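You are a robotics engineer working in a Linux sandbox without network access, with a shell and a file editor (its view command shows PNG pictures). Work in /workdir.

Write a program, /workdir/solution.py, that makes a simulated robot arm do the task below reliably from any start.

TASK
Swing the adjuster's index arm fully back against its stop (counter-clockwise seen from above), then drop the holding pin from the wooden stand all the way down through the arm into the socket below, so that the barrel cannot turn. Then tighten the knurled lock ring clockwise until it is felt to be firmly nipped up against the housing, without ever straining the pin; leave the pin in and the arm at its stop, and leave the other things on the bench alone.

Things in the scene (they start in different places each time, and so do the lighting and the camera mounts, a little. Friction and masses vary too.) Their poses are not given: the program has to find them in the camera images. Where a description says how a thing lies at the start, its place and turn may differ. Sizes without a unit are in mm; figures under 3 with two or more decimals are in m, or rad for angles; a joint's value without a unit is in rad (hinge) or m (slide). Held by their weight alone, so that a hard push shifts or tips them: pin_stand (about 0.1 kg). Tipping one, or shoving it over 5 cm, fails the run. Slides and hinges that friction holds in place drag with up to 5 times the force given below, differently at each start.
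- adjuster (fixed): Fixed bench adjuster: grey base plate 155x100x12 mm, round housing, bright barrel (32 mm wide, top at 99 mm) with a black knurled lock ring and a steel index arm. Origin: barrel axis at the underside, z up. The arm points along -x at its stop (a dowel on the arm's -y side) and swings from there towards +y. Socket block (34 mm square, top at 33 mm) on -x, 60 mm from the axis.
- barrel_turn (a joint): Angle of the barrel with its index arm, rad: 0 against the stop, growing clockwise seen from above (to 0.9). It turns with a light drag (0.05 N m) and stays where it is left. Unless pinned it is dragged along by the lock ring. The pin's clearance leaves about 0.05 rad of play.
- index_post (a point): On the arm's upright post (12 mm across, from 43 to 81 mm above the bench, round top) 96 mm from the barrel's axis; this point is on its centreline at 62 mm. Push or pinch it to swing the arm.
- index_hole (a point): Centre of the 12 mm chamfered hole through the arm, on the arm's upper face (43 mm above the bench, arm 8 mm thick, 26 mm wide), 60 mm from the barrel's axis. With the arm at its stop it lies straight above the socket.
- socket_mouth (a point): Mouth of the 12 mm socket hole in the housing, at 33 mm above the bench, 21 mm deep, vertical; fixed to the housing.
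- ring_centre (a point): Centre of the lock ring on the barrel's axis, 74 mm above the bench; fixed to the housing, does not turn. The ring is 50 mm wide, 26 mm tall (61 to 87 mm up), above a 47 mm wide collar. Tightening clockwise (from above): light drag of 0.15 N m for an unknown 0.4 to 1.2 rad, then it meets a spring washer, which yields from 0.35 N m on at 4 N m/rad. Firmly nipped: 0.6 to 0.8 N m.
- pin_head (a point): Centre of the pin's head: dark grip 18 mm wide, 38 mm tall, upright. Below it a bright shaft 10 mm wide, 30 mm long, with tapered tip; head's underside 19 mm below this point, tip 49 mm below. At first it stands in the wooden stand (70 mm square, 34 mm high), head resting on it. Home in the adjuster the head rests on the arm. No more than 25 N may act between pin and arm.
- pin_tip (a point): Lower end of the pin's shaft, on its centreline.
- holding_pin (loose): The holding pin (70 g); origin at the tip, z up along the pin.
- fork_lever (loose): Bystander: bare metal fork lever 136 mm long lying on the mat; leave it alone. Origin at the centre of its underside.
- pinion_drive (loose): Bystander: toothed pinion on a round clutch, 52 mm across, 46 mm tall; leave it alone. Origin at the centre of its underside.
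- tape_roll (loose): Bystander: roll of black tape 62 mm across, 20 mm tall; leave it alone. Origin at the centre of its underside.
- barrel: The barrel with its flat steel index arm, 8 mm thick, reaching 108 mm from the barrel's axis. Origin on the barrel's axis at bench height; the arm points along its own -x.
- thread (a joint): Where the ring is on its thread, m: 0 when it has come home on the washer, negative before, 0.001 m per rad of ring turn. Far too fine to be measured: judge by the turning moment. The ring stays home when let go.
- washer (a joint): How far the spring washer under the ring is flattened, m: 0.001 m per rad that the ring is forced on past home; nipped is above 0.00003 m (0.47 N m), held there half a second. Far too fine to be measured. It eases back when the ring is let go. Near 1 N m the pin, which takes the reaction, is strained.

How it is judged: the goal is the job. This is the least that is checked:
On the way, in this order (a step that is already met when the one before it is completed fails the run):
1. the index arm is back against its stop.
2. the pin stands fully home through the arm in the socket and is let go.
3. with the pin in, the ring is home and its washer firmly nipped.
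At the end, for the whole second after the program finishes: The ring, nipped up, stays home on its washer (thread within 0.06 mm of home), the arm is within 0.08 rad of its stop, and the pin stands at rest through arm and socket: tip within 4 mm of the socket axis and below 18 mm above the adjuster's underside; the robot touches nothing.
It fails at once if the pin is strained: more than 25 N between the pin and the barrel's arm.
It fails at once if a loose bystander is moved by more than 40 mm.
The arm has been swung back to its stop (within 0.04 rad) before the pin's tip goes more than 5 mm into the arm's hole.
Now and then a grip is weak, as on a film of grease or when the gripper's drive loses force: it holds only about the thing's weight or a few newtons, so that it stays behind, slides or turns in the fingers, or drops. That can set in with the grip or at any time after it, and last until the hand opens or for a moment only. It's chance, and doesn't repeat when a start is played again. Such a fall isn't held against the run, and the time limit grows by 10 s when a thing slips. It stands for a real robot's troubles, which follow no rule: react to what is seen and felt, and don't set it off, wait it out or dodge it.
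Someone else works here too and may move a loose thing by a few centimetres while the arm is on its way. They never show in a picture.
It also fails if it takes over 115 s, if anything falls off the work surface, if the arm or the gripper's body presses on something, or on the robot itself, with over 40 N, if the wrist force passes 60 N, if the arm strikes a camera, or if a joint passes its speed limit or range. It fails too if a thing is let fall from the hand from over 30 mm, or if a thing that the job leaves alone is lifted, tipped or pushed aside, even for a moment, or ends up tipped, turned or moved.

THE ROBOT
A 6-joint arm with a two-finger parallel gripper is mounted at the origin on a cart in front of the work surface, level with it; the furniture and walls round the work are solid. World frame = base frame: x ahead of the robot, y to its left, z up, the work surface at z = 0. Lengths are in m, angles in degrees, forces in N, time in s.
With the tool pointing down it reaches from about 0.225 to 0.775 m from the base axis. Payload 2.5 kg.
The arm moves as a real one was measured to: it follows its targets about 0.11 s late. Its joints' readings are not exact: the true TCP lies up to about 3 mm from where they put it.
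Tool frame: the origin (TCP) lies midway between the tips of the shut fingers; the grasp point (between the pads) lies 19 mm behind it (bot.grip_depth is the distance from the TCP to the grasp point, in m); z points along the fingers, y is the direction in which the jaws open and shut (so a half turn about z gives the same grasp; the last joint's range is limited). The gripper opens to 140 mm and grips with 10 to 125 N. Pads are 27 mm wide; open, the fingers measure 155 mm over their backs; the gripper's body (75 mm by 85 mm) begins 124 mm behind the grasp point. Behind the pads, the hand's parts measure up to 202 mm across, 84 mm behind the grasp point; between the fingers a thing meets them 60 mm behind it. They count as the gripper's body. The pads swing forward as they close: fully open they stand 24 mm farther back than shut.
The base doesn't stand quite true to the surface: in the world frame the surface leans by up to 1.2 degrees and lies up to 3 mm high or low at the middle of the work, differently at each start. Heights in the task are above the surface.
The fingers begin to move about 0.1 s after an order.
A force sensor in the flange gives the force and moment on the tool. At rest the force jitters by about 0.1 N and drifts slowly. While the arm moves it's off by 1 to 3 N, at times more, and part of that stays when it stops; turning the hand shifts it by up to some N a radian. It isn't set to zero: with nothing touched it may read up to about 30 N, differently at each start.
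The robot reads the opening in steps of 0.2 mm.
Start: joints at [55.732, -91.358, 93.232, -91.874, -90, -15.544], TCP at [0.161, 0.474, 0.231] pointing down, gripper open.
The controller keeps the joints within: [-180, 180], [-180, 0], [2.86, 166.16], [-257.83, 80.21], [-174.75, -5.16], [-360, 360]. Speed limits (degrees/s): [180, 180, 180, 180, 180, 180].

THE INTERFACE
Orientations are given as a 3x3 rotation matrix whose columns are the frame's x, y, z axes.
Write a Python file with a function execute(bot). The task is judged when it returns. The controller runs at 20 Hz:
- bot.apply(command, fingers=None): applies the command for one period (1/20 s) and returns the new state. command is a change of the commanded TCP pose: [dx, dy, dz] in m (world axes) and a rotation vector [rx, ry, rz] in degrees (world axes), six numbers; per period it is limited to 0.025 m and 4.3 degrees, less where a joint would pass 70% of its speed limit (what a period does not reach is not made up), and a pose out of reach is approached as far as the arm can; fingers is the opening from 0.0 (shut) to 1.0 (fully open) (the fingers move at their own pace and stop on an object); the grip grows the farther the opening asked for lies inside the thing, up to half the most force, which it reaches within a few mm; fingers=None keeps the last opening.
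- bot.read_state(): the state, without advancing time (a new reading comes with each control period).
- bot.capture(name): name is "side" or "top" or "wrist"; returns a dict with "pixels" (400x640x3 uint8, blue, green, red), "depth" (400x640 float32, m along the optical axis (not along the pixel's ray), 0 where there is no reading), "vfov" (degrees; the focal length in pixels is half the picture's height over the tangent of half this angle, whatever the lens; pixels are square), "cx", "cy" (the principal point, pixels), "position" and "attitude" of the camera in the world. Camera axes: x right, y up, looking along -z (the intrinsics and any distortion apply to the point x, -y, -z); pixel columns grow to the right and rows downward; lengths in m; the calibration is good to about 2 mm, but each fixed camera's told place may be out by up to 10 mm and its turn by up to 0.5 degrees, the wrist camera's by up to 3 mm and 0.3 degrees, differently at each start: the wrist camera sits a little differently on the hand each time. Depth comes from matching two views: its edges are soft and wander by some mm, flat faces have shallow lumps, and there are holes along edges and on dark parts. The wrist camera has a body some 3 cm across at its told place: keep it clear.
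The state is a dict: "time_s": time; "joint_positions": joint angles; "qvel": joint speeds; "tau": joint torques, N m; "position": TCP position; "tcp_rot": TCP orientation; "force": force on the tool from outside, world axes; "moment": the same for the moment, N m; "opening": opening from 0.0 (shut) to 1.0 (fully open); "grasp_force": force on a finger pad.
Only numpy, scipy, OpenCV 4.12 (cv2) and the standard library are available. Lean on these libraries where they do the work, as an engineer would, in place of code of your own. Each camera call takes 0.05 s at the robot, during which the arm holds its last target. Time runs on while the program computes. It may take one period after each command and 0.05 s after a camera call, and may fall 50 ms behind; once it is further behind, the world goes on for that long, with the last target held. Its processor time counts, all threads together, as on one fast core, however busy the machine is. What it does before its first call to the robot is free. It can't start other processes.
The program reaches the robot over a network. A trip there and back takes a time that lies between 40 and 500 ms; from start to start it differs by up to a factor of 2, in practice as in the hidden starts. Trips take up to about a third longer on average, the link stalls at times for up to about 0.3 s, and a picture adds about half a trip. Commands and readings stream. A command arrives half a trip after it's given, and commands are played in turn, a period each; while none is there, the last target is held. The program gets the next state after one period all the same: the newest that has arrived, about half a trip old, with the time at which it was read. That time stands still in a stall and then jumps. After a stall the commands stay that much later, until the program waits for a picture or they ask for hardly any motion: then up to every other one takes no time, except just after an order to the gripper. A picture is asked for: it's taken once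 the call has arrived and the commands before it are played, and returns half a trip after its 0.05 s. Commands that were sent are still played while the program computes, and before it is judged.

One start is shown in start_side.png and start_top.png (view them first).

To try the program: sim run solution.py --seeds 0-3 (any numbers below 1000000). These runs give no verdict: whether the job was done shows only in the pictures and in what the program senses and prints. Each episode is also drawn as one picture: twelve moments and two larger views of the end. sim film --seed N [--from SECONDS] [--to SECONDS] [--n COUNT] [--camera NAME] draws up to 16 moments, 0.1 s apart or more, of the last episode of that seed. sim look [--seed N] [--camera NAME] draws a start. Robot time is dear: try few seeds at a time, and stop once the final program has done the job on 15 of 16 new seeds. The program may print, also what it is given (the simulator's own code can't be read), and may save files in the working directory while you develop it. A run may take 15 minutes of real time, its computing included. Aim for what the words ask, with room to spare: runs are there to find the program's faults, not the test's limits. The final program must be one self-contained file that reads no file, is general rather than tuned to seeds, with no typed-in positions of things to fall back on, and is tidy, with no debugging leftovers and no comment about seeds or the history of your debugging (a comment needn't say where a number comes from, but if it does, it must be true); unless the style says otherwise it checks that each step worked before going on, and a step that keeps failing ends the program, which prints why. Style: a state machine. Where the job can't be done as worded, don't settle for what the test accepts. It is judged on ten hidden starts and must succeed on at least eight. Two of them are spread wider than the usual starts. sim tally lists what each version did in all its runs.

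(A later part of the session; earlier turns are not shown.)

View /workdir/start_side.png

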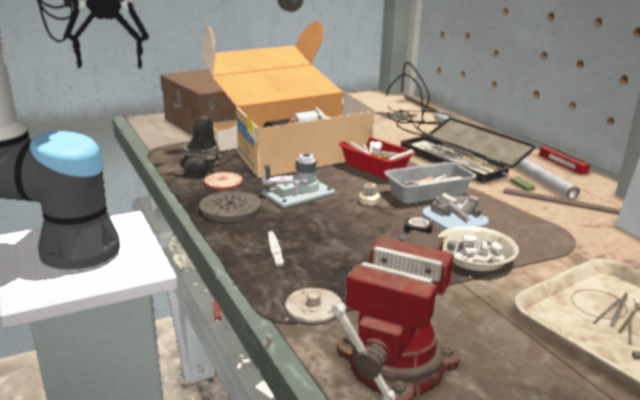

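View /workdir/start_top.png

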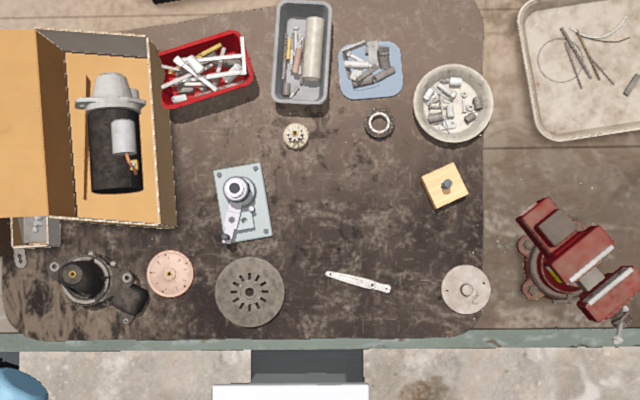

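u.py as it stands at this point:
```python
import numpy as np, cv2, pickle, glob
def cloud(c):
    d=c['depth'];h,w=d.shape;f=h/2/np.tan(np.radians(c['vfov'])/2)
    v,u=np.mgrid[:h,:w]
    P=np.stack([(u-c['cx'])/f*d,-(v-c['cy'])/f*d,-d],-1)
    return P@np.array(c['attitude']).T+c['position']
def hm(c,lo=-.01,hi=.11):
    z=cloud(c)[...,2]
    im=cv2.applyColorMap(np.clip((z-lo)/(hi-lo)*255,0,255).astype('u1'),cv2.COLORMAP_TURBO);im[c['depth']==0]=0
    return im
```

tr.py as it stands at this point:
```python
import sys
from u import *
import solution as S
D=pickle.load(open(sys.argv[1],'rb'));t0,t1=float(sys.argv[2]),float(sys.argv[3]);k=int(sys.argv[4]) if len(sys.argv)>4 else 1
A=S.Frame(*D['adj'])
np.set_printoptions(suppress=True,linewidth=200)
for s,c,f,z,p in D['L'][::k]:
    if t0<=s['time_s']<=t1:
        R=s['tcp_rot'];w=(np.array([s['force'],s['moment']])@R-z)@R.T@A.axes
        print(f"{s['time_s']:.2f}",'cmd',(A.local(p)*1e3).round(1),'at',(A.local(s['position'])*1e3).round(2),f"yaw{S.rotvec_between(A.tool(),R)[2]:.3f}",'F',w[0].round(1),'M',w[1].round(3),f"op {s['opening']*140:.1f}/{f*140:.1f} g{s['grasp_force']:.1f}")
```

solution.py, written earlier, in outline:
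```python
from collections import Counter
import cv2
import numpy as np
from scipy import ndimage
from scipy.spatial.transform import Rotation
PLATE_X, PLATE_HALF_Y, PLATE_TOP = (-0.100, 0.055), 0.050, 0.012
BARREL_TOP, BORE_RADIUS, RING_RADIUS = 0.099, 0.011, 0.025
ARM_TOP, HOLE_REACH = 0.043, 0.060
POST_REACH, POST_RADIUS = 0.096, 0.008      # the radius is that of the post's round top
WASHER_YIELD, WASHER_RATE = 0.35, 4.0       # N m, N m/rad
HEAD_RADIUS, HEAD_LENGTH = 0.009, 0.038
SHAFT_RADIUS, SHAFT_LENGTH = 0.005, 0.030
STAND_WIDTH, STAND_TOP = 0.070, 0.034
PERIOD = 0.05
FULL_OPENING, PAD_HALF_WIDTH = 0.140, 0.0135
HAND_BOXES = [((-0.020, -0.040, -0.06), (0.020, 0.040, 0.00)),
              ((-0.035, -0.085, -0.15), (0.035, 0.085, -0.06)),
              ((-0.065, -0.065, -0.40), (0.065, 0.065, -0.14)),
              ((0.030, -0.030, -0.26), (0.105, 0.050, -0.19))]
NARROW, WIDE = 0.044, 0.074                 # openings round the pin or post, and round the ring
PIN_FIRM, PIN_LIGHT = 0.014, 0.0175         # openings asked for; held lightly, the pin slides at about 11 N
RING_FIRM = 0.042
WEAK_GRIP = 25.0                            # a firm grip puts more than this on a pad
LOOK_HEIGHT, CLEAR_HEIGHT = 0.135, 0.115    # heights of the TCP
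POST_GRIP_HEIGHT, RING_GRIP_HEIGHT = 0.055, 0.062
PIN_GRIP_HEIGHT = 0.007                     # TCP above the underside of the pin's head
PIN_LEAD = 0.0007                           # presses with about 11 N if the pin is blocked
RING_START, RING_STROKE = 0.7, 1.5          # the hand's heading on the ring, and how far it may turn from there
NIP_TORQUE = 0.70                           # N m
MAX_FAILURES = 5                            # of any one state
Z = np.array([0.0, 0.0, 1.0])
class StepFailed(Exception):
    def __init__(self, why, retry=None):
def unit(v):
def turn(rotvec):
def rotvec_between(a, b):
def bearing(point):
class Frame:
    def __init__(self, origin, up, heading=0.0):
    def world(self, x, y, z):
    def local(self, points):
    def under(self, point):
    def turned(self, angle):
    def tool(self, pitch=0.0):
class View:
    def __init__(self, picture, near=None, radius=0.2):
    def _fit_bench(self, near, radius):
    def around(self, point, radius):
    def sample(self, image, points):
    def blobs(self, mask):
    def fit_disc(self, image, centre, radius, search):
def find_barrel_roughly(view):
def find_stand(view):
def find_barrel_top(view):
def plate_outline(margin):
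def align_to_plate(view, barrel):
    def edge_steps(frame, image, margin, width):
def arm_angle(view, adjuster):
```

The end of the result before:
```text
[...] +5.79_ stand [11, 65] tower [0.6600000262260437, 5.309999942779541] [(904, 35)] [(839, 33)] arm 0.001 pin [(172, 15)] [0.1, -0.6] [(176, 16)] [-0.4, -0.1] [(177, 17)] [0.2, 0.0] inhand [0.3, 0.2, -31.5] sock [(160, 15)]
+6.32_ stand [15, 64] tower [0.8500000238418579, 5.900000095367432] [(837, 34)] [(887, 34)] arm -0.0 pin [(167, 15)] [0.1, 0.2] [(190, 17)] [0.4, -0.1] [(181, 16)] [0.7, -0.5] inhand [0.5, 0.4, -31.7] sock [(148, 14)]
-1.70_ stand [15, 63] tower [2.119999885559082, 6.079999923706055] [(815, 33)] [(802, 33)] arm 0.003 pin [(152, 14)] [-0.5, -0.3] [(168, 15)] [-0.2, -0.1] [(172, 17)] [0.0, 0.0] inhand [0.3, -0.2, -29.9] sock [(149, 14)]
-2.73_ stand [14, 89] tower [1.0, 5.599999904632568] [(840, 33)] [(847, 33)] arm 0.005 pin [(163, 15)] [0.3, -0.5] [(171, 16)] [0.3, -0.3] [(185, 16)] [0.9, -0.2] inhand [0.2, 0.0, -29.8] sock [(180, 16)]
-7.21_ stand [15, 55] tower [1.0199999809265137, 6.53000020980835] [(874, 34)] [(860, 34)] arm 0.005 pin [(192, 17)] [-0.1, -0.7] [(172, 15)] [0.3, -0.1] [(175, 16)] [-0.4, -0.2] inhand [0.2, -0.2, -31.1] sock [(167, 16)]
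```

```bash
cd /workdir; cat > a8.py <<'E'
from u import *
import solution as S
for f in sorted(glob.glob('d/r_*')):
    D=pickle.load(open(f,'rb'));L=D['L'];St=D['S']+[('end',999)];o=[]
    T=np.array([l[0]['time_s'] for l in L]);F=np.array([np.linalg.norm(l[0]['force']@l[0]['tcp_rot']-l[3][0]) for l in L]);M=np.array([-(l[0]['moment']@l[0]['tcp_rot']-l[3][1])[2] for l in L]);G=np.array([l[0]['grasp_force'] for l in L])
    for (n,a),(_,b) in zip(St,St[1:]):
        m=(T>=a)&(T<b)
        if n in('swing_arm','pick_pin','insert_pin','grip_ring','tighten_ring'):
            if n=='swing_arm': m&=T>a+3
            o.append(f"{n[:6]} F{F[m].max():.0f}"+(f" M{M[m].max():.2f}" if n[0]=='t' else ''))
    print(f[4:10],*o,sep=' | ')
E
python3 a8.py; python3 tr.py d/r_+3.38*.pk 22.5 28 6;python3 tr.py d/r_-7.21*.pk 21 26 6; python3 tr.py d/r_+11.95*.pk 50.5 55 4
```

```bash
cd /workdir; ls -t pics | head -3; cp $(ls -t pics/film_*_12.png | head -1) m.png
```

View /workdir/m.png

```text
+11.95 | swing_ F8 | pick_p F9 | insert F2 | grip_r F11 | tighte F9 M0.73
+3.38_ | swing_ F14 | pick_p F11 | pick_p F7 | insert F3 | grip_r F13 | tighte F12 M0.28
+4.29_ | swing_ F11 | pick_p F9 | insert F1 | grip_r F11 | tighte F15 M1.29
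+5.79_ | swing_ F9 | pick_p F3 | insert F3 | grip_r F9 | tighte F9 M0.59
+6.32_ | swing_ F10 | pick_p F5 | insert F2 | grip_r F14 | tighte F11 M0.67
-1.70_ | swing_ F11 | pick_p F5 | insert F2 | grip_r F8 | tighte F9 M0.59
-2.73_ | swing_ F11 | pick_p F7 | insert F4 | grip_r F17 | tighte F21 M0.70
-7.21_ | swing_ F7 | pick_p F7 | pick_p F4 | insert F2 | grip_r F9 | tighte F12 M0.60
23.00 cmd [ -83.5 -220.2   40.6] at [ -83.51 -220.21   40.64] yaw0.000 F [0.6 0.7 0.2] M [-0.027  0.016  0.002] op 44.0/14.0 g0.0
23.27 cmd [ -83.5 -220.2   40.6] at [ -83.38 -220.31   40.83] yaw-0.000 F [-0.6  0.5  3.6] M [-0.009  0.29  -0.003] op 15.6/14.0 g44.4
23.57 cmd [ -83.5 -220.2   43.3] at [ -83.43 -220.26   40.71] yaw-0.000 F [0.7 0.2 0.9] M [-0.059 -0.029  0.003] op 16.9/14.0 g17.6
23.88 cmd [ -83.5 -220.2   58.6] at [ -83.69 -220.13   45.3 ] yaw-0.000 F [ 0.4  0.5 -1.6] M [-0.002 -0.013 -0.009] op 16.9/14.0 g17.1
24.20 cmd [ -83.5 -220.2   58.6] at [ -83.48 -220.22   58.41] yaw0.000 F [ 0.1  0.3 -1.4] M [ 0.014 -0.017  0.004] op 16.9/14.0 g17.1
24.82 cmd [ -83.5 -220.2   56.6] at [ -83.54 -220.2    58.18] yaw-0.000 F [ 0.7  0.3 -0.8] M [ 0.005 -0.002  0.004] op 16.9/14.0 g17.1
25.12 cmd [ -83.5 -220.2   54.8] at [ -83.56 -220.2    56.38] yaw-0.000 F [ 0.4  0.7 -1. ] M [-0.005  0.001  0.001] op 16.9/14.0 g17.1
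25.43 cmd [ -83.5 -220.2   53.1] at [ -83.57 -220.19   54.55] yaw-0.000 F [ 0.4  0.4 -0.7] M [-0.002  0.002  0.002] op 16.9/14.0 g17.1
25.73 cmd [ -83.5 -220.2   51.4] at [ -83.58 -220.18   52.79] yaw0.000 F [-0.1  0.2 -0.9] M [-0.001 -0.016 -0.002] op 16.9/14.0 g17.1
26.02 cmd [ -83.5 -220.2   49.9] at [ -83.56 -220.19   51.13] yaw0.000 F [ 0.2  0.5 -0.4] M [-0.012  0.    -0.006] op 16.9/14.0 g17.1
26.27 cmd [ -83.5 -220.2   48.1] at [ -83.57 -220.18   49.9 ] yaw-0.000 F [ 0.4  0.2 -0.9] M [-0.006  0.014  0.008] op 16.9/14.0 g17.1
26.60 cmd [ -83.5 -220.2   46.6] at [ -83.57 -220.19   48.3 ] yaw0.000 F [ 0.6  0.5 -0.5] M [-0.015  0.009  0.004] op 16.9/14.0 g17.1
26.92 cmd [ -83.5 -220.2   46.1] at [ -83.58 -220.19   46.47] yaw-0.000 F [ 0.3 -0.1 -0.8] M [-0.     0.005  0.01 ] op 16.9/14.0 g17.1
27.21 cmd [ -83.5 -220.2   46.1] at [ -83.57 -220.19   46.06] yaw0.000 F [-0.   0.3 -1. ] M [ 0.    -0.004 -0.007] op 16.9/44.0 g17.1
27.51 cmd [ -83.5 -220.2   51.6] at [ -83.51 -220.21   46.12] yaw-0.000 F [0.1 0.2 0.1] M [ 0.004 -0.015 -0.003] op 44.0/44.0 g0.0
27.82 cmd [ -83.5 -220.2  103.1] at [ -83.73 -220.1    60.98] yaw-0.000 F [-0.3  0.6 -1. ] M [ 0.006 -0.01  -0.007] op 44.0/44.0 g0.0
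27.93 cmd [ -83.5 -220.2  103.6] at [ -83.47 -220.23   79.79] yaw0.000 F [ 0.8  1.3 -0.7] M [-0.014 -0.006 -0.018] op 44.0/44.0 g0.0
21.02 cmd [  -4.  -138.7   40.8] at [  -4.02 -138.75   44.43] yaw-0.000 F [-0.5  0.1  0.1] M [-0.001 -0.002  0.006] op 44.0/44.0 g0.0
21.66 cmd [  -4.  -138.7   40.8] at [  -3.95 -138.75   40.81] yaw0.000 F [-0.4  0.9  0.9] M [0.008 0.003 0.011] op 44.0/14.0 g0.0
21.95 cmd [  -4.  -138.7   40.8] at [  -3.81 -138.77   40.99] yaw0.000 F [-1.1  0.7  3.7] M [-0.038  0.236  0.005] op 15.8/14.0 g45.0
22.28 cmd [  -4.  -138.7   43.5] at [  -3.91 -138.75   40.85] yaw0.000 F [-0.5  0.4  0.9] M [-0.011 -0.006  0.014] op 17.4/14.0 g8.7
22.57 cmd [  -4.  -138.7   58.8] at [  -4.16 -138.73   45.26] yaw-0.000 F [ 0.4  0.1 -0.8] M [0.001 0.012 0.008] op 17.4/14.0 g8.6
22.88 cmd [  -4.  -138.7   58.8] at [  -3.88 -138.74   58.49] yaw0.000 F [ 0.1  0.1 -0.6] M [-0.005  0.01   0.001] op 17.4/14.0 g8.6
23.48 cmd [  -4.  -138.7   56.8] at [  -3.97 -138.74   58.67] yaw0.000 F [ 0.5  0.2 -0.7] M [ 0.006 -0.001  0.005] op 17.4/14.0 g8.6
23.77 cmd [  -4.  -138.7   55.1] at [  -4.   -138.74   56.69] yaw0.000 F [-0.4  0.1 -1.1] M [-0.009  0.002  0.002] op 17.4/14.0 g8.6
24.08 cmd [  -4.  -138.7   53.5] at [  -3.99 -138.74   54.77] yaw0.000 F [-0.4  0.2 -0.6] M [-0.    -0.002 -0.002] op 17.4/14.0 g8.6
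24.38 cmd [  -4.  -138.7   51.6] at [  -3.99 -138.75   52.97] yaw0.000 F [-0.8  0.7 -0.2] M [-0.001  0.     0.005] op 17.4/14.0 g8.6
24.68 cmd [  -4.  -138.7   49.7] at [  -4.   -138.75   51.11] yaw0.000 F [-0.7 -0.2  0.1] M [-0.003  0.001  0.002] op 17.4/14.0 g8.6
24.98 cmd [  -4.  -138.7   48. ] at [  -4.01 -138.74   49.28] yaw0.000 F [-0.2 -0.  -0.8] M [-0.     0.013 -0.01 ] op 17.4/14.0 g8.6
25.29 cmd [  -4.  -138.7   46.1] at [  -4.01 -138.73   47.42] yaw0.000 F [ 0.  -0.6 -1. ] M [ 0.002  0.009 -0.   ] op 17.4/14.0 g8.6
25.57 cmd [  -4.  -138.7   45.9] at [  -4.01 -138.74   45.93] yaw0.000 F [-0.1 -0.8 -0.6] M [ 0.003  0.014 -0.002] op 17.4/44.0 g8.6
25.88 cmd [  -4.  -138.7   45.9] at [  -3.97 -138.74   45.85] yaw0.000 F [ 0.3 -0.6  0.5] M [ 0.006  0.003 -0.003] op 29.4/44.0 g0.0
50.68 cmd [-0.1  0.1 62. ] at [-0.01  0.19 62.43] yaw0.585 F [-3.1  2.5  8.3] M [0.295 1.211 0.167] op 47.0/42.0 g61.9
50.89 cmd [-0.2  0.1 62. ] at [-0.04  0.21 62.43] yaw0.544 F [-2.5  2.8  7.1] M [0.246 1.156 0.204] op 47.0/42.0 g61.9
51.05 cmd [-0.2  0.1 62. ] at [-0.03  0.2  62.44] yaw0.512 F [-2.7  4.1  7.3] M [0.177 1.081 0.197] op 47.0/42.0 g61.9
51.26 cmd [-0.2  0.2 62. ] at [-0.05  0.21 62.43] yaw0.473 F [-2.9  4.4  7.2] M [0.14  0.994 0.189] op 47.0/42.0 g61.9
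51.48 cmd [-0.3  0.2 62. ] at [-0.06  0.24 62.44] yaw0.432 F [-2.1  5.3  6.6] M [0.036 0.95  0.2  ] op 47.0/42.0 g61.9
51.69 cmd [-0.3  0.3 62. ] at [-0.07  0.26 62.45] yaw0.394 F [-1.5  5.4  6.4] M [-0.031  0.887  0.213] op 47.0/42.0 g61.9
51.86 cmd [-0.3  0.4 62. ] at [-0.09  0.27 62.44] yaw0.359 F [-1.7  5.1  7.2] M [-0.128  0.825  0.19 ] op 47.0/42.0 g61.9
52.09 cmd [-0.3  0.4 62. ] at [-0.1   0.31 62.45] yaw0.315 F [-1.2  4.8  6.6] M [-0.257  0.759  0.182] op 47.0/42.0 g62.0
52.30 cmd [-0.3  0.5 62. ] at [-0.11  0.33 62.45] yaw0.280 F [-0.7  5.6  6.5] M [-0.373  0.74   0.204] op 47.0/42.0 g62.0
52.47 cmd [-0.4  0.6 62. ] at [-0.12  0.35 62.44] yaw0.244 F [-0.   5.6  6.4] M [-0.505  0.711  0.422] op 47.0/42.0 g61.9
52.67 cmd [-0.4  0.6 62. ] at [-0.12  0.37 62.45] yaw0.211 F [-0.3  4.9  6.7] M [-0.645  0.679  0.529] op 47.0/42.0 g61.9
52.89 cmd [-0.4  0.7 62. ] at [-0.12  0.39 62.44] yaw0.173 F [0.9 5.7 6.5] M [-0.812  0.715  0.692] op 47.0/42.0 g61.9
53.09 cmd [-0.3  0.8 62. ] at [-0.12  0.43 62.45] yaw0.169 F [0.8 4.6 6. ] M [-0.913  0.707  0.713] op 47.0/42.0 g61.9
53.27 cmd [-0.3  0.8 62. ] at [-0.12  0.45 62.45] yaw0.169 F [1.  4.6 6.6] M [-1.002  0.735  0.718] op 47.0/42.0 g61.9
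53.50 cmd [-0.3  0.9 62. ] at [-0.12  0.47 62.44] yaw0.169 F [1.  4.3 6.3] M [-1.097  0.754  0.711] op 47.0/42.0 g61.9
53.65 cmd [-0.3  0.9 62. ] at [-0.11  0.49 62.45] yaw0.169 F [0.9 4.4 6.6] M [-1.163  0.772  0.717] op 47.0/42.0 g61.9
53.89 cmd [-0.3  1.  62. ] at [-0.1   0.51 62.45] yaw0.169 F [0.9 4.1 6.7] M [-1.253  0.808  0.705] op 47.0/74.0 g62.0
54.10 cmd [-0.3  1.  62. ] at [-0.1   0.52 62.45] yaw0.169 F [0.3 3.7 6.6] M [-1.328  0.829  0.71 ] op 47.0/74.0 g62.0
54.30 cmd [-0.3  1.  62. ] at [-0.32  0.92 62.04] yaw0.168 F [ 2.4  6.8 -0.2] M [-0.257  0.094  0.065] op 67.2/74.0 g0.0
54.50 cmd [-0.3  1.  62. ] at [-0.31  0.97 62.01] yaw0.168 F [ 2.7  6.8 -0.1] M [-0.261  0.093  0.066] op 74.0/74.0 g0.0
54.68 cmd [-0.3  1.  62. ] at [-0.32  0.96 62.  ] yaw0.168 F [ 2.7  6.9 -0.3] M [-0.267  0.087  0.066] op 74.0/74.0 g0.0
54.90 cmd [-0.3  1.  80.3] at [-0.32  0.96 61.99] yaw0.168 F [ 3.   7.1 -0.3] M [-0.265  0.092  0.069] op 74.0/74.0 g0.0
```

```text
film_25_17.png
film_25_16.png
film_25_15.png
```

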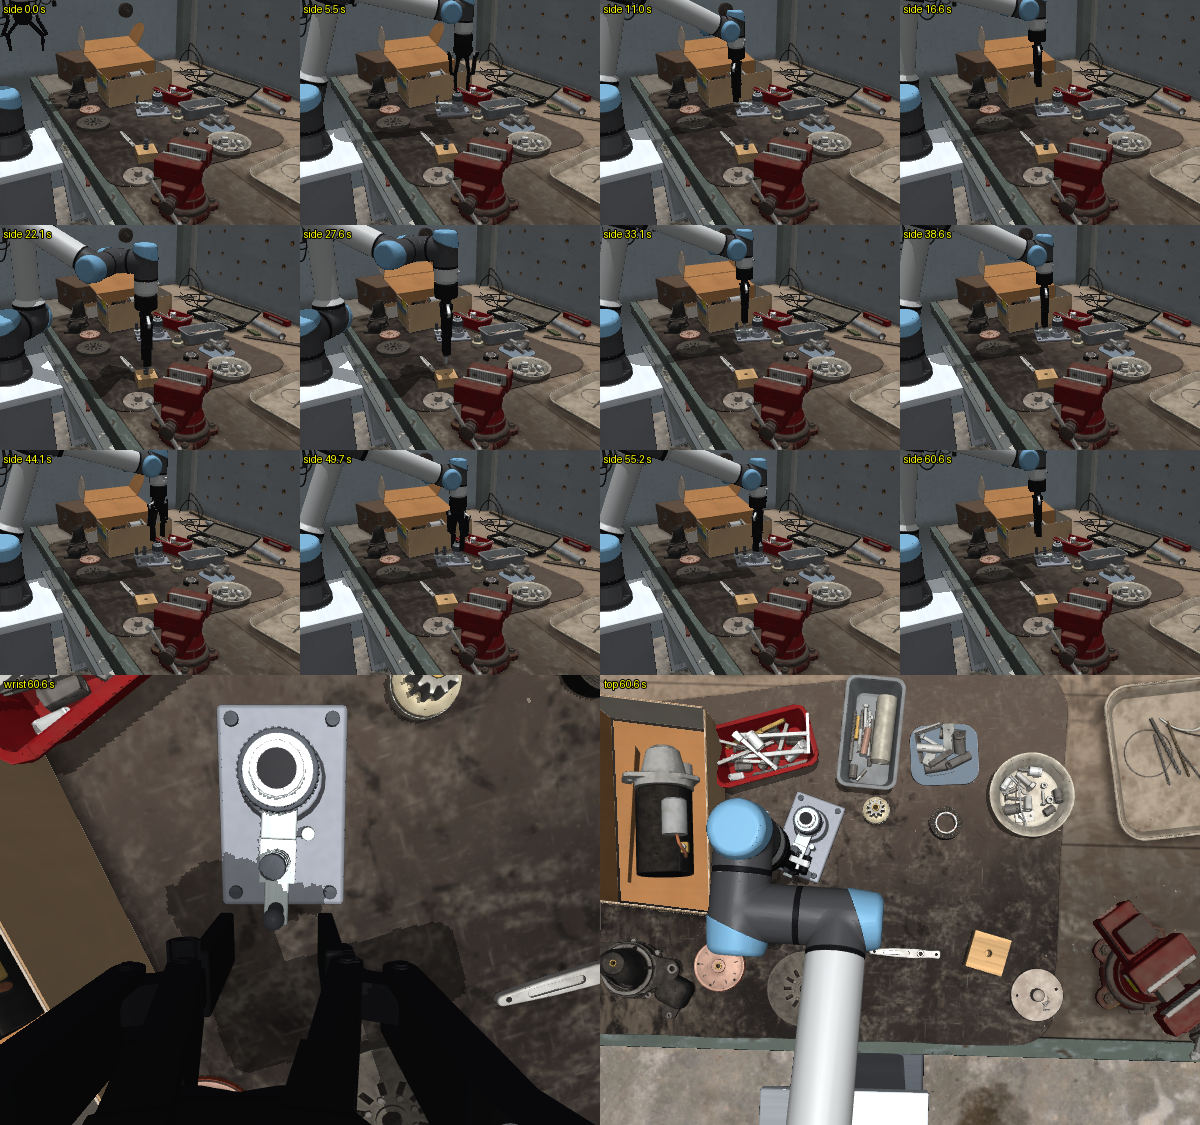

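```bash
cd /workdir; python3 tr.py d/r_+4.29*.pk 43 57.5 5; echo; python3 tr.py d/r_+3.38*.pk 48.5 59.5 6
```

```text
43.20 cmd [ -0.  -0. 110.] at [-22.46  -0.   116.27] yaw-0.600 F [-8.3  3.3 -0.2] M [-0.176 -0.355  0.261] op 74.0/74.0 g0.0
43.43 cmd [ -0.  -0. 110.] at [ -2.86  -0.07 110.73] yaw-0.774 F [-9.1  4.2  0.4] M [-0.233 -0.482  0.299] op 74.0/74.0 g0.0
43.71 cmd [ -0.  -0. 110.] at [ -0.03  -0.02 109.97] yaw-0.800 F [-9.2  5.3  0.6] M [-0.247 -0.405  0.322] op 74.0/74.0 g0.0
43.94 cmd [ -0.  -0. 110.] at [ -0.    -0.   109.99] yaw-0.800 F [-9.3  5.5  1. ] M [-0.242 -0.405  0.32 ] op 74.0/74.0 g0.0
44.18 cmd [ -0.  -0. 110.] at [  0.  -0. 110.] yaw-0.694 F [-8.3  4.7  0.8] M [-0.212 -0.376  0.3  ] op 74.0/74.0 g0.0
44.46 cmd [ -0.  -0. 110.] at [ -0.    -0.01 109.99] yaw-0.469 F [-5.6  2.1  0.4] M [-0.1   -0.25   0.194] op 74.0/74.0 g0.0
44.71 cmd [ -0.  -0. 110.] at [  0.01   0.   110.  ] yaw-0.261 F [-3.7  1.1 -0.2] M [-0.058 -0.128  0.113] op 74.0/74.0 g0.0
44.92 cmd [ -0.  -0. 110.] at [  0.    -0.   109.99] yaw-0.076 F [-1.5  0.3  0.1] M [-0.023 -0.049  0.049] op 74.0/74.0 g0.0
45.19 cmd [ -0.  -0. 110.] at [  0.01  -0.01 110.  ] yaw0.153 F [ 1.6 -0.4  0.4] M [ 0.008  0.094 -0.075] op 74.0/74.0 g0.0
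45.45 cmd [ -0.  -0. 110.] at [  0.01   0.   110.  ] yaw0.374 F [5.4 0.9 0.7] M [-0.035  0.239 -0.196] op 74.0/74.0 g0.0
45.71 cmd [ -0.  -0. 110.] at [  0.   0. 110.] yaw0.596 F [7.6 0.9 0.6] M [-0.047  0.334 -0.294] op 74.0/74.0 g0.0
45.92 cmd [ -0.  -0. 110.] at [  0.01   0.01 110.  ] yaw0.696 F [9.1 2.  0.6] M [-0.069  0.412 -0.351] op 74.0/74.0 g0.0
46.21 cmd [ -0.  -0. 110.] at [  0.01  -0.   110.01] yaw0.700 F [9.2 2.3 0.6] M [-0.079  0.413 -0.354] op 74.0/74.0 g0.0
46.46 cmd [-0. -0. 95.] at [  0.01  -0.   110.01] yaw0.700 F [-0.3  0.1  0.5] M [ 0.004 -0.007  0.003] op 74.0/74.0 g0.0
46.70 cmd [ 0.   0.  92.1] at [  0.1    0.02 100.91] yaw0.700 F [ 0.4  0.1 -0.2] M [-0.016  0.02  -0.016] op 74.0/74.0 g0.0
46.95 cmd [-0.  -0.  82.7] at [ 0.06  0.02 94.46] yaw0.700 F [-0.2  0.4  0.7] M [-0.016 -0.005 -0.008] op 74.0/74.0 g0.0
47.09 cmd [-0.  -0.  77.2] at [-0.03 -0.02 92.16] yaw0.700 F [ 0.1  0.6 -0.1] M [-0.037  0.009 -0.012] op 74.0/74.0 g0.0
47.45 cmd [-0.  -0.  66.8] at [-0.03 -0.03 79.08] yaw0.700 F [-0.6 -0.   0.5] M [ 0.035 -0.013  0.035] op 74.0/74.0 g0.0
47.71 cmd [-0.  -0.  62.5] at [ 0.1   0.03 72.  ] yaw0.700 F [ 0.4 -0.3  1.1] M [ 0.041 -0.003  0.006] op 74.0/74.0 g0.0
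47.95 cmd [-0.  0. 62.] at [-0.06 -0.02 63.28] yaw0.700 F [-0.2  0.4  0.4] M [ 0.015  0.001 -0.004] op 74.0/74.0 g0.0
48.16 cmd [-0.  0. 62.] at [-0.02 -0.01 62.03] yaw0.700 F [0.1 0.2 0.1] M [-0.003 -0.003 -0.008] op 74.0/74.0 g0.0
48.46 cmd [-0.  0. 62.] at [ 0.   -0.01 62.  ] yaw0.700 F [ 0.  -0.2 -0.1] M [-0.005 -0.002 -0.006] op 74.0/42.0 g0.0
48.70 cmd [-0.  0. 62.] at [ 0.    0.01 62.01] yaw0.700 F [0.  0.1 0.3] M [0.009 0.004 0.003] op 74.0/42.0 g0.0
48.92 cmd [-0.  0. 62.] at [ 0.02  0.16 62.45] yaw0.700 F [-2.6 -0.2  6.2] M [ 0.038  1.039 -0.018] op 46.8/42.0 g62.0
49.21 cmd [-0.  0. 62.] at [ 0.03  0.16 62.45] yaw0.700 F [-2.7 -0.1  5.9] M [ 0.037  1.02  -0.012] op 46.8/42.0 g62.0
49.42 cmd [-0. -0. 62.] at [ 0.02  0.16 62.46] yaw0.691 F [-2.7  0.4  6.4] M [-0.001  0.99   0.151] op 46.8/42.0 g62.0
49.68 cmd [-0.1  0.  62. ] at [ 0.02  0.17 62.45] yaw0.634 F [-4.   0.2  6.4] M [0.028 0.918 0.184] op 46.8/42.0 g62.0
49.96 cmd [-0.1  0.  62. ] at [-0.01  0.18 62.45] yaw0.603 F [-3.6 -0.4  6.3] M [0.05  0.876 0.196] op 46.8/42.0 g62.0
50.17 cmd [-0.1  0.  62. ] at [-0.02  0.19 62.46] yaw0.559 F [-4.8  0.7  5.1] M [-0.006  0.749  0.231] op 46.8/42.0 g62.0
50.44 cmd [-0.2  0.  62. ] at [-0.05  0.2  62.46] yaw0.510 F [-5.   1.1  5.7] M [0.08  0.633 0.257] op 46.8/42.0 g62.0
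50.71 cmd [-0.3  0.  62. ] at [-0.09  0.21 62.45] yaw0.455 F [-5.7  0.7  5.8] M [0.135 0.474 0.284] op 46.8/42.0 g61.9
50.92 cmd [-0.4  0.  62. ] at [-0.12  0.23 62.46] yaw0.417 F [-5.9  1.4  5.2] M [0.14  0.35  0.301] op 46.8/42.0 g61.9
51.20 cmd [-0.5  0.1 62. ] at [-0.16  0.25 62.46] yaw0.356 F [-5.3  1.6  4.7] M [0.144 0.201 0.305] op 46.8/42.0 g61.9
51.46 cmd [-0.6  0.1 62. ] at [-0.2   0.25 62.47] yaw0.313 F [-5.6  2.5  4.3] M [ 0.127 -0.026  0.347] op 46.8/42.0 g62.0
51.70 cmd [-0.7  0.1 62. ] at [-0.24  0.26 62.48] yaw0.260 F [-6.1  2.4  4.2] M [ 0.094 -0.218  0.374] op 46.8/42.0 g62.0
51.95 cmd [-0.8  0.2 62. ] at [-0.28  0.28 62.48] yaw0.211 F [-6.   2.7  3.4] M [ 0.057 -0.405  0.393] op 46.8/42.0 g62.0
52.16 cmd [-0.9  0.2 62. ] at [-0.31  0.29 62.49] yaw0.170 F [-6.   3.3  3.2] M [ 0.003 -0.592  0.417] op 46.8/42.0 g62.0
52.43 cmd [-1.   0.3 62. ] at [-0.35  0.3  62.49] yaw0.115 F [-5.5  3.   3.1] M [-0.009 -0.801  0.429] op 46.8/42.0 g61.9
52.71 cmd [-1.1  0.3 62. ] at [-0.41  0.33 62.48] yaw0.066 F [-5.4  3.6  2.6] M [-0.093 -1.021  0.442] op 46.8/42.0 g61.9
52.96 cmd [-1.2  0.4 62. ] at [-0.46  0.34 62.49] yaw0.015 F [-5.5  3.8  2.4] M [-0.131 -1.238  0.484] op 46.8/42.0 g61.9
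53.21 cmd [-1.3  0.5 62. ] at [-0.49  0.37 62.5 ] yaw-0.033 F [-6.2  4.3  1.7] M [-0.225 -1.474  0.534] op 46.8/42.0 g61.9
53.46 cmd [-1.4  0.5 62. ] at [-0.52  0.38 62.51] yaw-0.085 F [-5.2  4.9  1.7] M [-0.319 -1.627  0.53 ] op 46.8/42.0 g61.8
53.70 cmd [-1.5  0.6 62. ] at [-0.56  0.42 62.52] yaw-0.134 F [-5.6  5.   1.9] M [-0.408 -1.841  0.57 ] op 46.8/42.0 g61.8
53.95 cmd [-1.6  0.7 62. ] at [-0.61  0.45 62.51] yaw-0.183 F [-4.9  5.6  0.6] M [-0.528 -1.998  0.573] op 46.8/42.0 g61.8
54.19 cmd [-1.7  0.8 62. ] at [-0.65  0.48 62.51] yaw-0.231 F [-5.5  6.2  1.3] M [-0.638 -2.237  0.63 ] op 46.8/42.0 g61.7
54.46 cmd [-1.8  0.9 62. ] at [-0.68  0.53 62.52] yaw-0.286 F [-5.4  5.7  0.5] M [-0.771 -2.417  0.635] op 46.8/42.0 g61.8
54.70 cmd [-1.9  1.  62. ] at [-0.71  0.56 62.52] yaw-0.331 F [-5.2  6.   0.1] M [-0.904 -2.591  0.739] op 46.8/42.0 g61.8
54.94 cmd [-1.9  1.1 62. ] at [-0.76  0.61 62.52] yaw-0.382 F [-5.   6.7 -0.6] M [-1.128 -2.758  1.028] op 46.8/42.0 g61.8
55.20 cmd [-2.   1.3 62. ] at [-0.79  0.65 62.53] yaw-0.429 F [-4.4  5.5 -0.5] M [-1.243 -2.962  1.198] op 46.8/42.0 g61.8
55.43 cmd [-2.1  1.4 62. ] at [-0.82  0.69 62.53] yaw-0.442 F [-4.   5.4 -0.2] M [-1.404 -3.091  1.243] op 46.8/42.0 g61.8
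55.71 cmd [-2.2  1.5 62. ] at [-0.85  0.73 62.53] yaw-0.449 F [-3.6  5.1 -0.3] M [-1.566 -3.247  1.272] op 46.8/42.0 g61.9
55.96 cmd [-2.2  1.6 62. ] at [-0.89  0.77 62.53] yaw-0.449 F [-3.   5.  -0.5] M [-1.692 -3.362  1.279] op 46.8/42.0 g61.9
56.20 cmd [-2.3  1.6 62. ] at [-0.9   0.79 62.53] yaw-0.449 F [-2.9  5.  -0.5] M [-1.795 -3.438  1.279] op 46.8/42.0 g61.9
56.45 cmd [-2.3  1.7 62. ] at [-0.92  0.82 62.55] yaw-0.449 F [-2.3  4.3 -0.3] M [-1.911 -3.519  1.28 ] op 46.8/74.0 g61.9
56.70 cmd [-2.3  1.7 62. ] at [-1.47  0.97 62.18] yaw-0.449 F [-11.9   7.7  -0.6] M [-0.57  -0.45   0.534] op 52.8/74.0 g0.0
56.95 cmd [-2.3  1.7 62. ] at [-2.32  1.68 61.99] yaw-0.449 F [-11.9   9.1   0.4] M [-0.416 -0.512  0.559] op 74.0/74.0 g0.0
57.21 cmd [-2.3  1.7 63.3] at [-2.32  1.68 62.  ] yaw-0.449 F [-12.    9.2   0.5] M [-0.421 -0.515  0.547] op 74.0/74.0 g0.0
57.45 cmd [-2.3  1.7 96.7] at [-2.44  1.65 62.47] yaw-0.449 F [-11.5   9.2  -0.6] M [-0.418 -0.496  0.539] op 74.0/74.0 g0.0

48.71 cmd [ -0.  -0. 110.] at [ -1.74  -0.04 110.44] yaw-0.784 F [-10.5   4.    1.4] M [-0.071 -0.275 -0.176] op 74.0/74.0 g0.0
49.03 cmd [ -0.  -0. 110.] at [ -0.    -0.   109.99] yaw-0.800 F [-11.5   4.8   1.1] M [-0.075 -0.239 -0.198] op 74.0/74.0 g0.0
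49.33 cmd [ -0.  -0. 110.] at [ -0.     0.   110.02] yaw-0.727 F [-10.8   4.3   1.8] M [-0.07  -0.206 -0.197] op 74.0/74.0 g0.0
49.62 cmd [ -0.  -0. 110.] at [ -0.     0.   110.01] yaw-0.476 F [-6.6  1.2  1.9] M [-0.02  -0.122 -0.138] op 74.0/74.0 g0.0
49.93 cmd [ -0.  -0. 110.] at [ -0.01   0.   110.01] yaw-0.211 F [-3.5  0.7  1.8] M [-0.016 -0.059 -0.093] op 74.0/74.0 g0.0
50.24 cmd [ -0.  -0. 110.] at [ -0.     0.   110.01] yaw0.053 F [0.4 0.9 1.1] M [-0.017  0.018  0.006] op 74.0/74.0 g0.0
50.50 cmd [ -0.  -0. 110.] at [ -0.01   0.   110.  ] yaw0.274 F [4.  1.2 2.4] M [-0.059  0.112  0.118] op 74.0/74.0 g0.0
50.83 cmd [ -0.  -0. 110.] at [ -0.01   0.01 110.01] yaw0.560 F [8.7 2.  1.9] M [-0.088  0.182  0.289] op 74.0/74.0 g0.0
51.12 cmd [ -0.  -0. 110.] at [ -0.01   0.01 110.01] yaw0.697 F [10.3  4.   0.9] M [-0.109  0.212  0.367] op 74.0/74.0 g0.0
51.42 cmd [ -0.  -0. 110.] at [ -0.01   0.   110.  ] yaw0.700 F [10.4  3.3  0.8] M [-0.097  0.209  0.38 ] op 74.0/74.0 g0.0
51.72 cmd [  0.    0.  102.5] at [ -0.01  -0.   110.  ] yaw0.700 F [-0.   0.1  0.6] M [ 0.001 -0.004 -0.001] op 74.0/74.0 g0.0
52.00 cmd [ 0.   0.  91.5] at [  0.1    0.02 102.1 ] yaw0.700 F [1.  0.3 0.8] M [-0.039  0.022  0.027] op 74.0/74.0 g0.0
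52.33 cmd [ 0.   0.  78.5] at [-0.02  0.   89.23] yaw0.700 F [ 0.8 -0.   1. ] M [-0.031  0.034  0.019] op 74.0/74.0 g0.0
52.63 cmd [ 0.  0. 65.] at [ 0.06  0.01 77.03] yaw0.700 F [0.4 1.  1.4] M [-0.041  0.003  0.005] op 74.0/74.0 g0.0
52.93 cmd [ 0.  0. 62.] at [-0.02  0.   64.17] yaw0.700 F [1.  0.9 0.3] M [-0.033  0.012  0.021] op 74.0/74.0 g0.0
53.23 cmd [ 0.  0. 62.] at [-0.01  0.   62.  ] yaw0.700 F [0.9 0.5 0.9] M [-0.037  0.019  0.03 ] op 74.0/74.0 g0.0
53.53 cmd [ 0.  0. 62.] at [-0.    0.   62.01] yaw0.700 F [ 0.   0.  -0.1] M [-0.    -0.001 -0.   ] op 74.0/42.0 g0.0
53.84 cmd [ 0.  0. 62.] at [ 0.02  0.14 62.42] yaw0.700 F [-3.3  0.2  6.4] M [ 0.256  1.219 -0.018] op 47.1/42.0 g62.3
54.12 cmd [-0.  0. 62.] at [ 0.03  0.14 62.43] yaw0.700 F [-3.2  0.3  6.5] M [ 0.243  1.186 -0.014] op 47.1/42.0 g62.3
54.44 cmd [-0.1  0.  62. ] at [ 0.02  0.16 62.42] yaw0.663 F [-4.7 -0.6  7. ] M [0.224 1.123 0.116] op 47.1/42.0 g62.2
54.73 cmd [-0.1  0.  62. ] at [-0.    0.17 62.43] yaw0.593 F [-5.6  0.2  6.4] M [0.252 0.984 0.063] op 47.1/42.0 g62.1
55.03 cmd [-0.2  0.  62. ] at [-0.05  0.17 62.43] yaw0.524 F [-5.7  0.2  6.8] M [0.264 0.789 0.053] op 47.1/42.0 g62.1
55.30 cmd [-0.4  0.  62. ] at [-0.1   0.19 62.43] yaw0.462 F [-6.6  0.8  6.2] M [ 0.265  0.564 -0.015] op 47.1/42.0 g62.1
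55.64 cmd [-0.5  0.  62. ] at [-0.15  0.2  62.44] yaw0.384 F [-6.6  1.3  5.3] M [ 0.31   0.268 -0.053] op 47.1/42.0 g62.1
55.92 cmd [-0.6  0.1 62. ] at [-0.2   0.21 62.46] yaw0.318 F [-7.2  1.6  5.6] M [ 0.293 -0.003 -0.094] op 47.1/42.0 g62.1
56.24 cmd [-0.8  0.1 62. ] at [-0.28  0.22 62.46] yaw0.249 F [-6.8  2.6  3.9] M [ 0.292 -0.36  -0.121] op 47.1/42.0 g62.1
56.53 cmd [-0.9  0.2 62. ] at [-0.34  0.25 62.46] yaw0.178 F [-7.3  3.1  3.3] M [ 0.249 -0.681 -0.159] op 47.1/42.0 g62.1
56.83 cmd [-1.1  0.2 62. ] at [-0.4   0.26 62.47] yaw0.109 F [-7.5  3.7  3.1] M [ 0.166 -0.984 -0.206] op 47.1/42.0 g62.1
57.12 cmd [-1.3  0.3 62. ] at [-0.47  0.31 62.48] yaw0.043 F [-6.7  3.9  2.3] M [ 0.058 -1.34   0.031] op 47.1/42.0 g61.9
57.44 cmd [-1.4  0.4 62. ] at [-0.55  0.34 62.49] yaw-0.020 F [-7.1  4.3  1.2] M [-0.083 -1.731  0.212] op 47.1/42.0 g61.8
57.73 cmd [-1.6  0.5 62. ] at [-0.61  0.37 62.5 ] yaw-0.033 F [-6.   4.   0.6] M [-0.202 -2.038  0.264] op 47.1/42.0 g61.8
58.04 cmd [-1.7  0.6 62. ] at [-0.67  0.4  62.5 ] yaw-0.034 F [-4.9  3.7  0.1] M [-0.33  -2.312  0.266] op 47.1/42.0 g61.8
58.34 cmd [-1.8  0.7 62. ] at [-0.72  0.42 62.51] yaw-0.034 F [-4.   2.9 -0. ] M [-0.425 -2.56   0.27 ] op 47.1/42.0 g61.8
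58.62 cmd [-1.8  0.7 62. ] at [-0.76  0.44 62.52] yaw-0.034 F [-3.6  3.  -1. ] M [-0.505 -2.723  0.273] op 47.1/74.0 g61.9
58.92 cmd [-1.8  0.7 62. ] at [-1.76  0.64 61.98] yaw-0.034 F [-11.5   4.4  -0.2] M [-0.078 -0.193 -0.401] op 63.2/74.0 g0.0
59.20 cmd [-1.8  0.7 62. ] at [-1.85  0.7  62.  ] yaw-0.034 F [-11.2   4.1  -0.2] M [-0.081 -0.225 -0.396] op 74.0/74.0 g0.0
```

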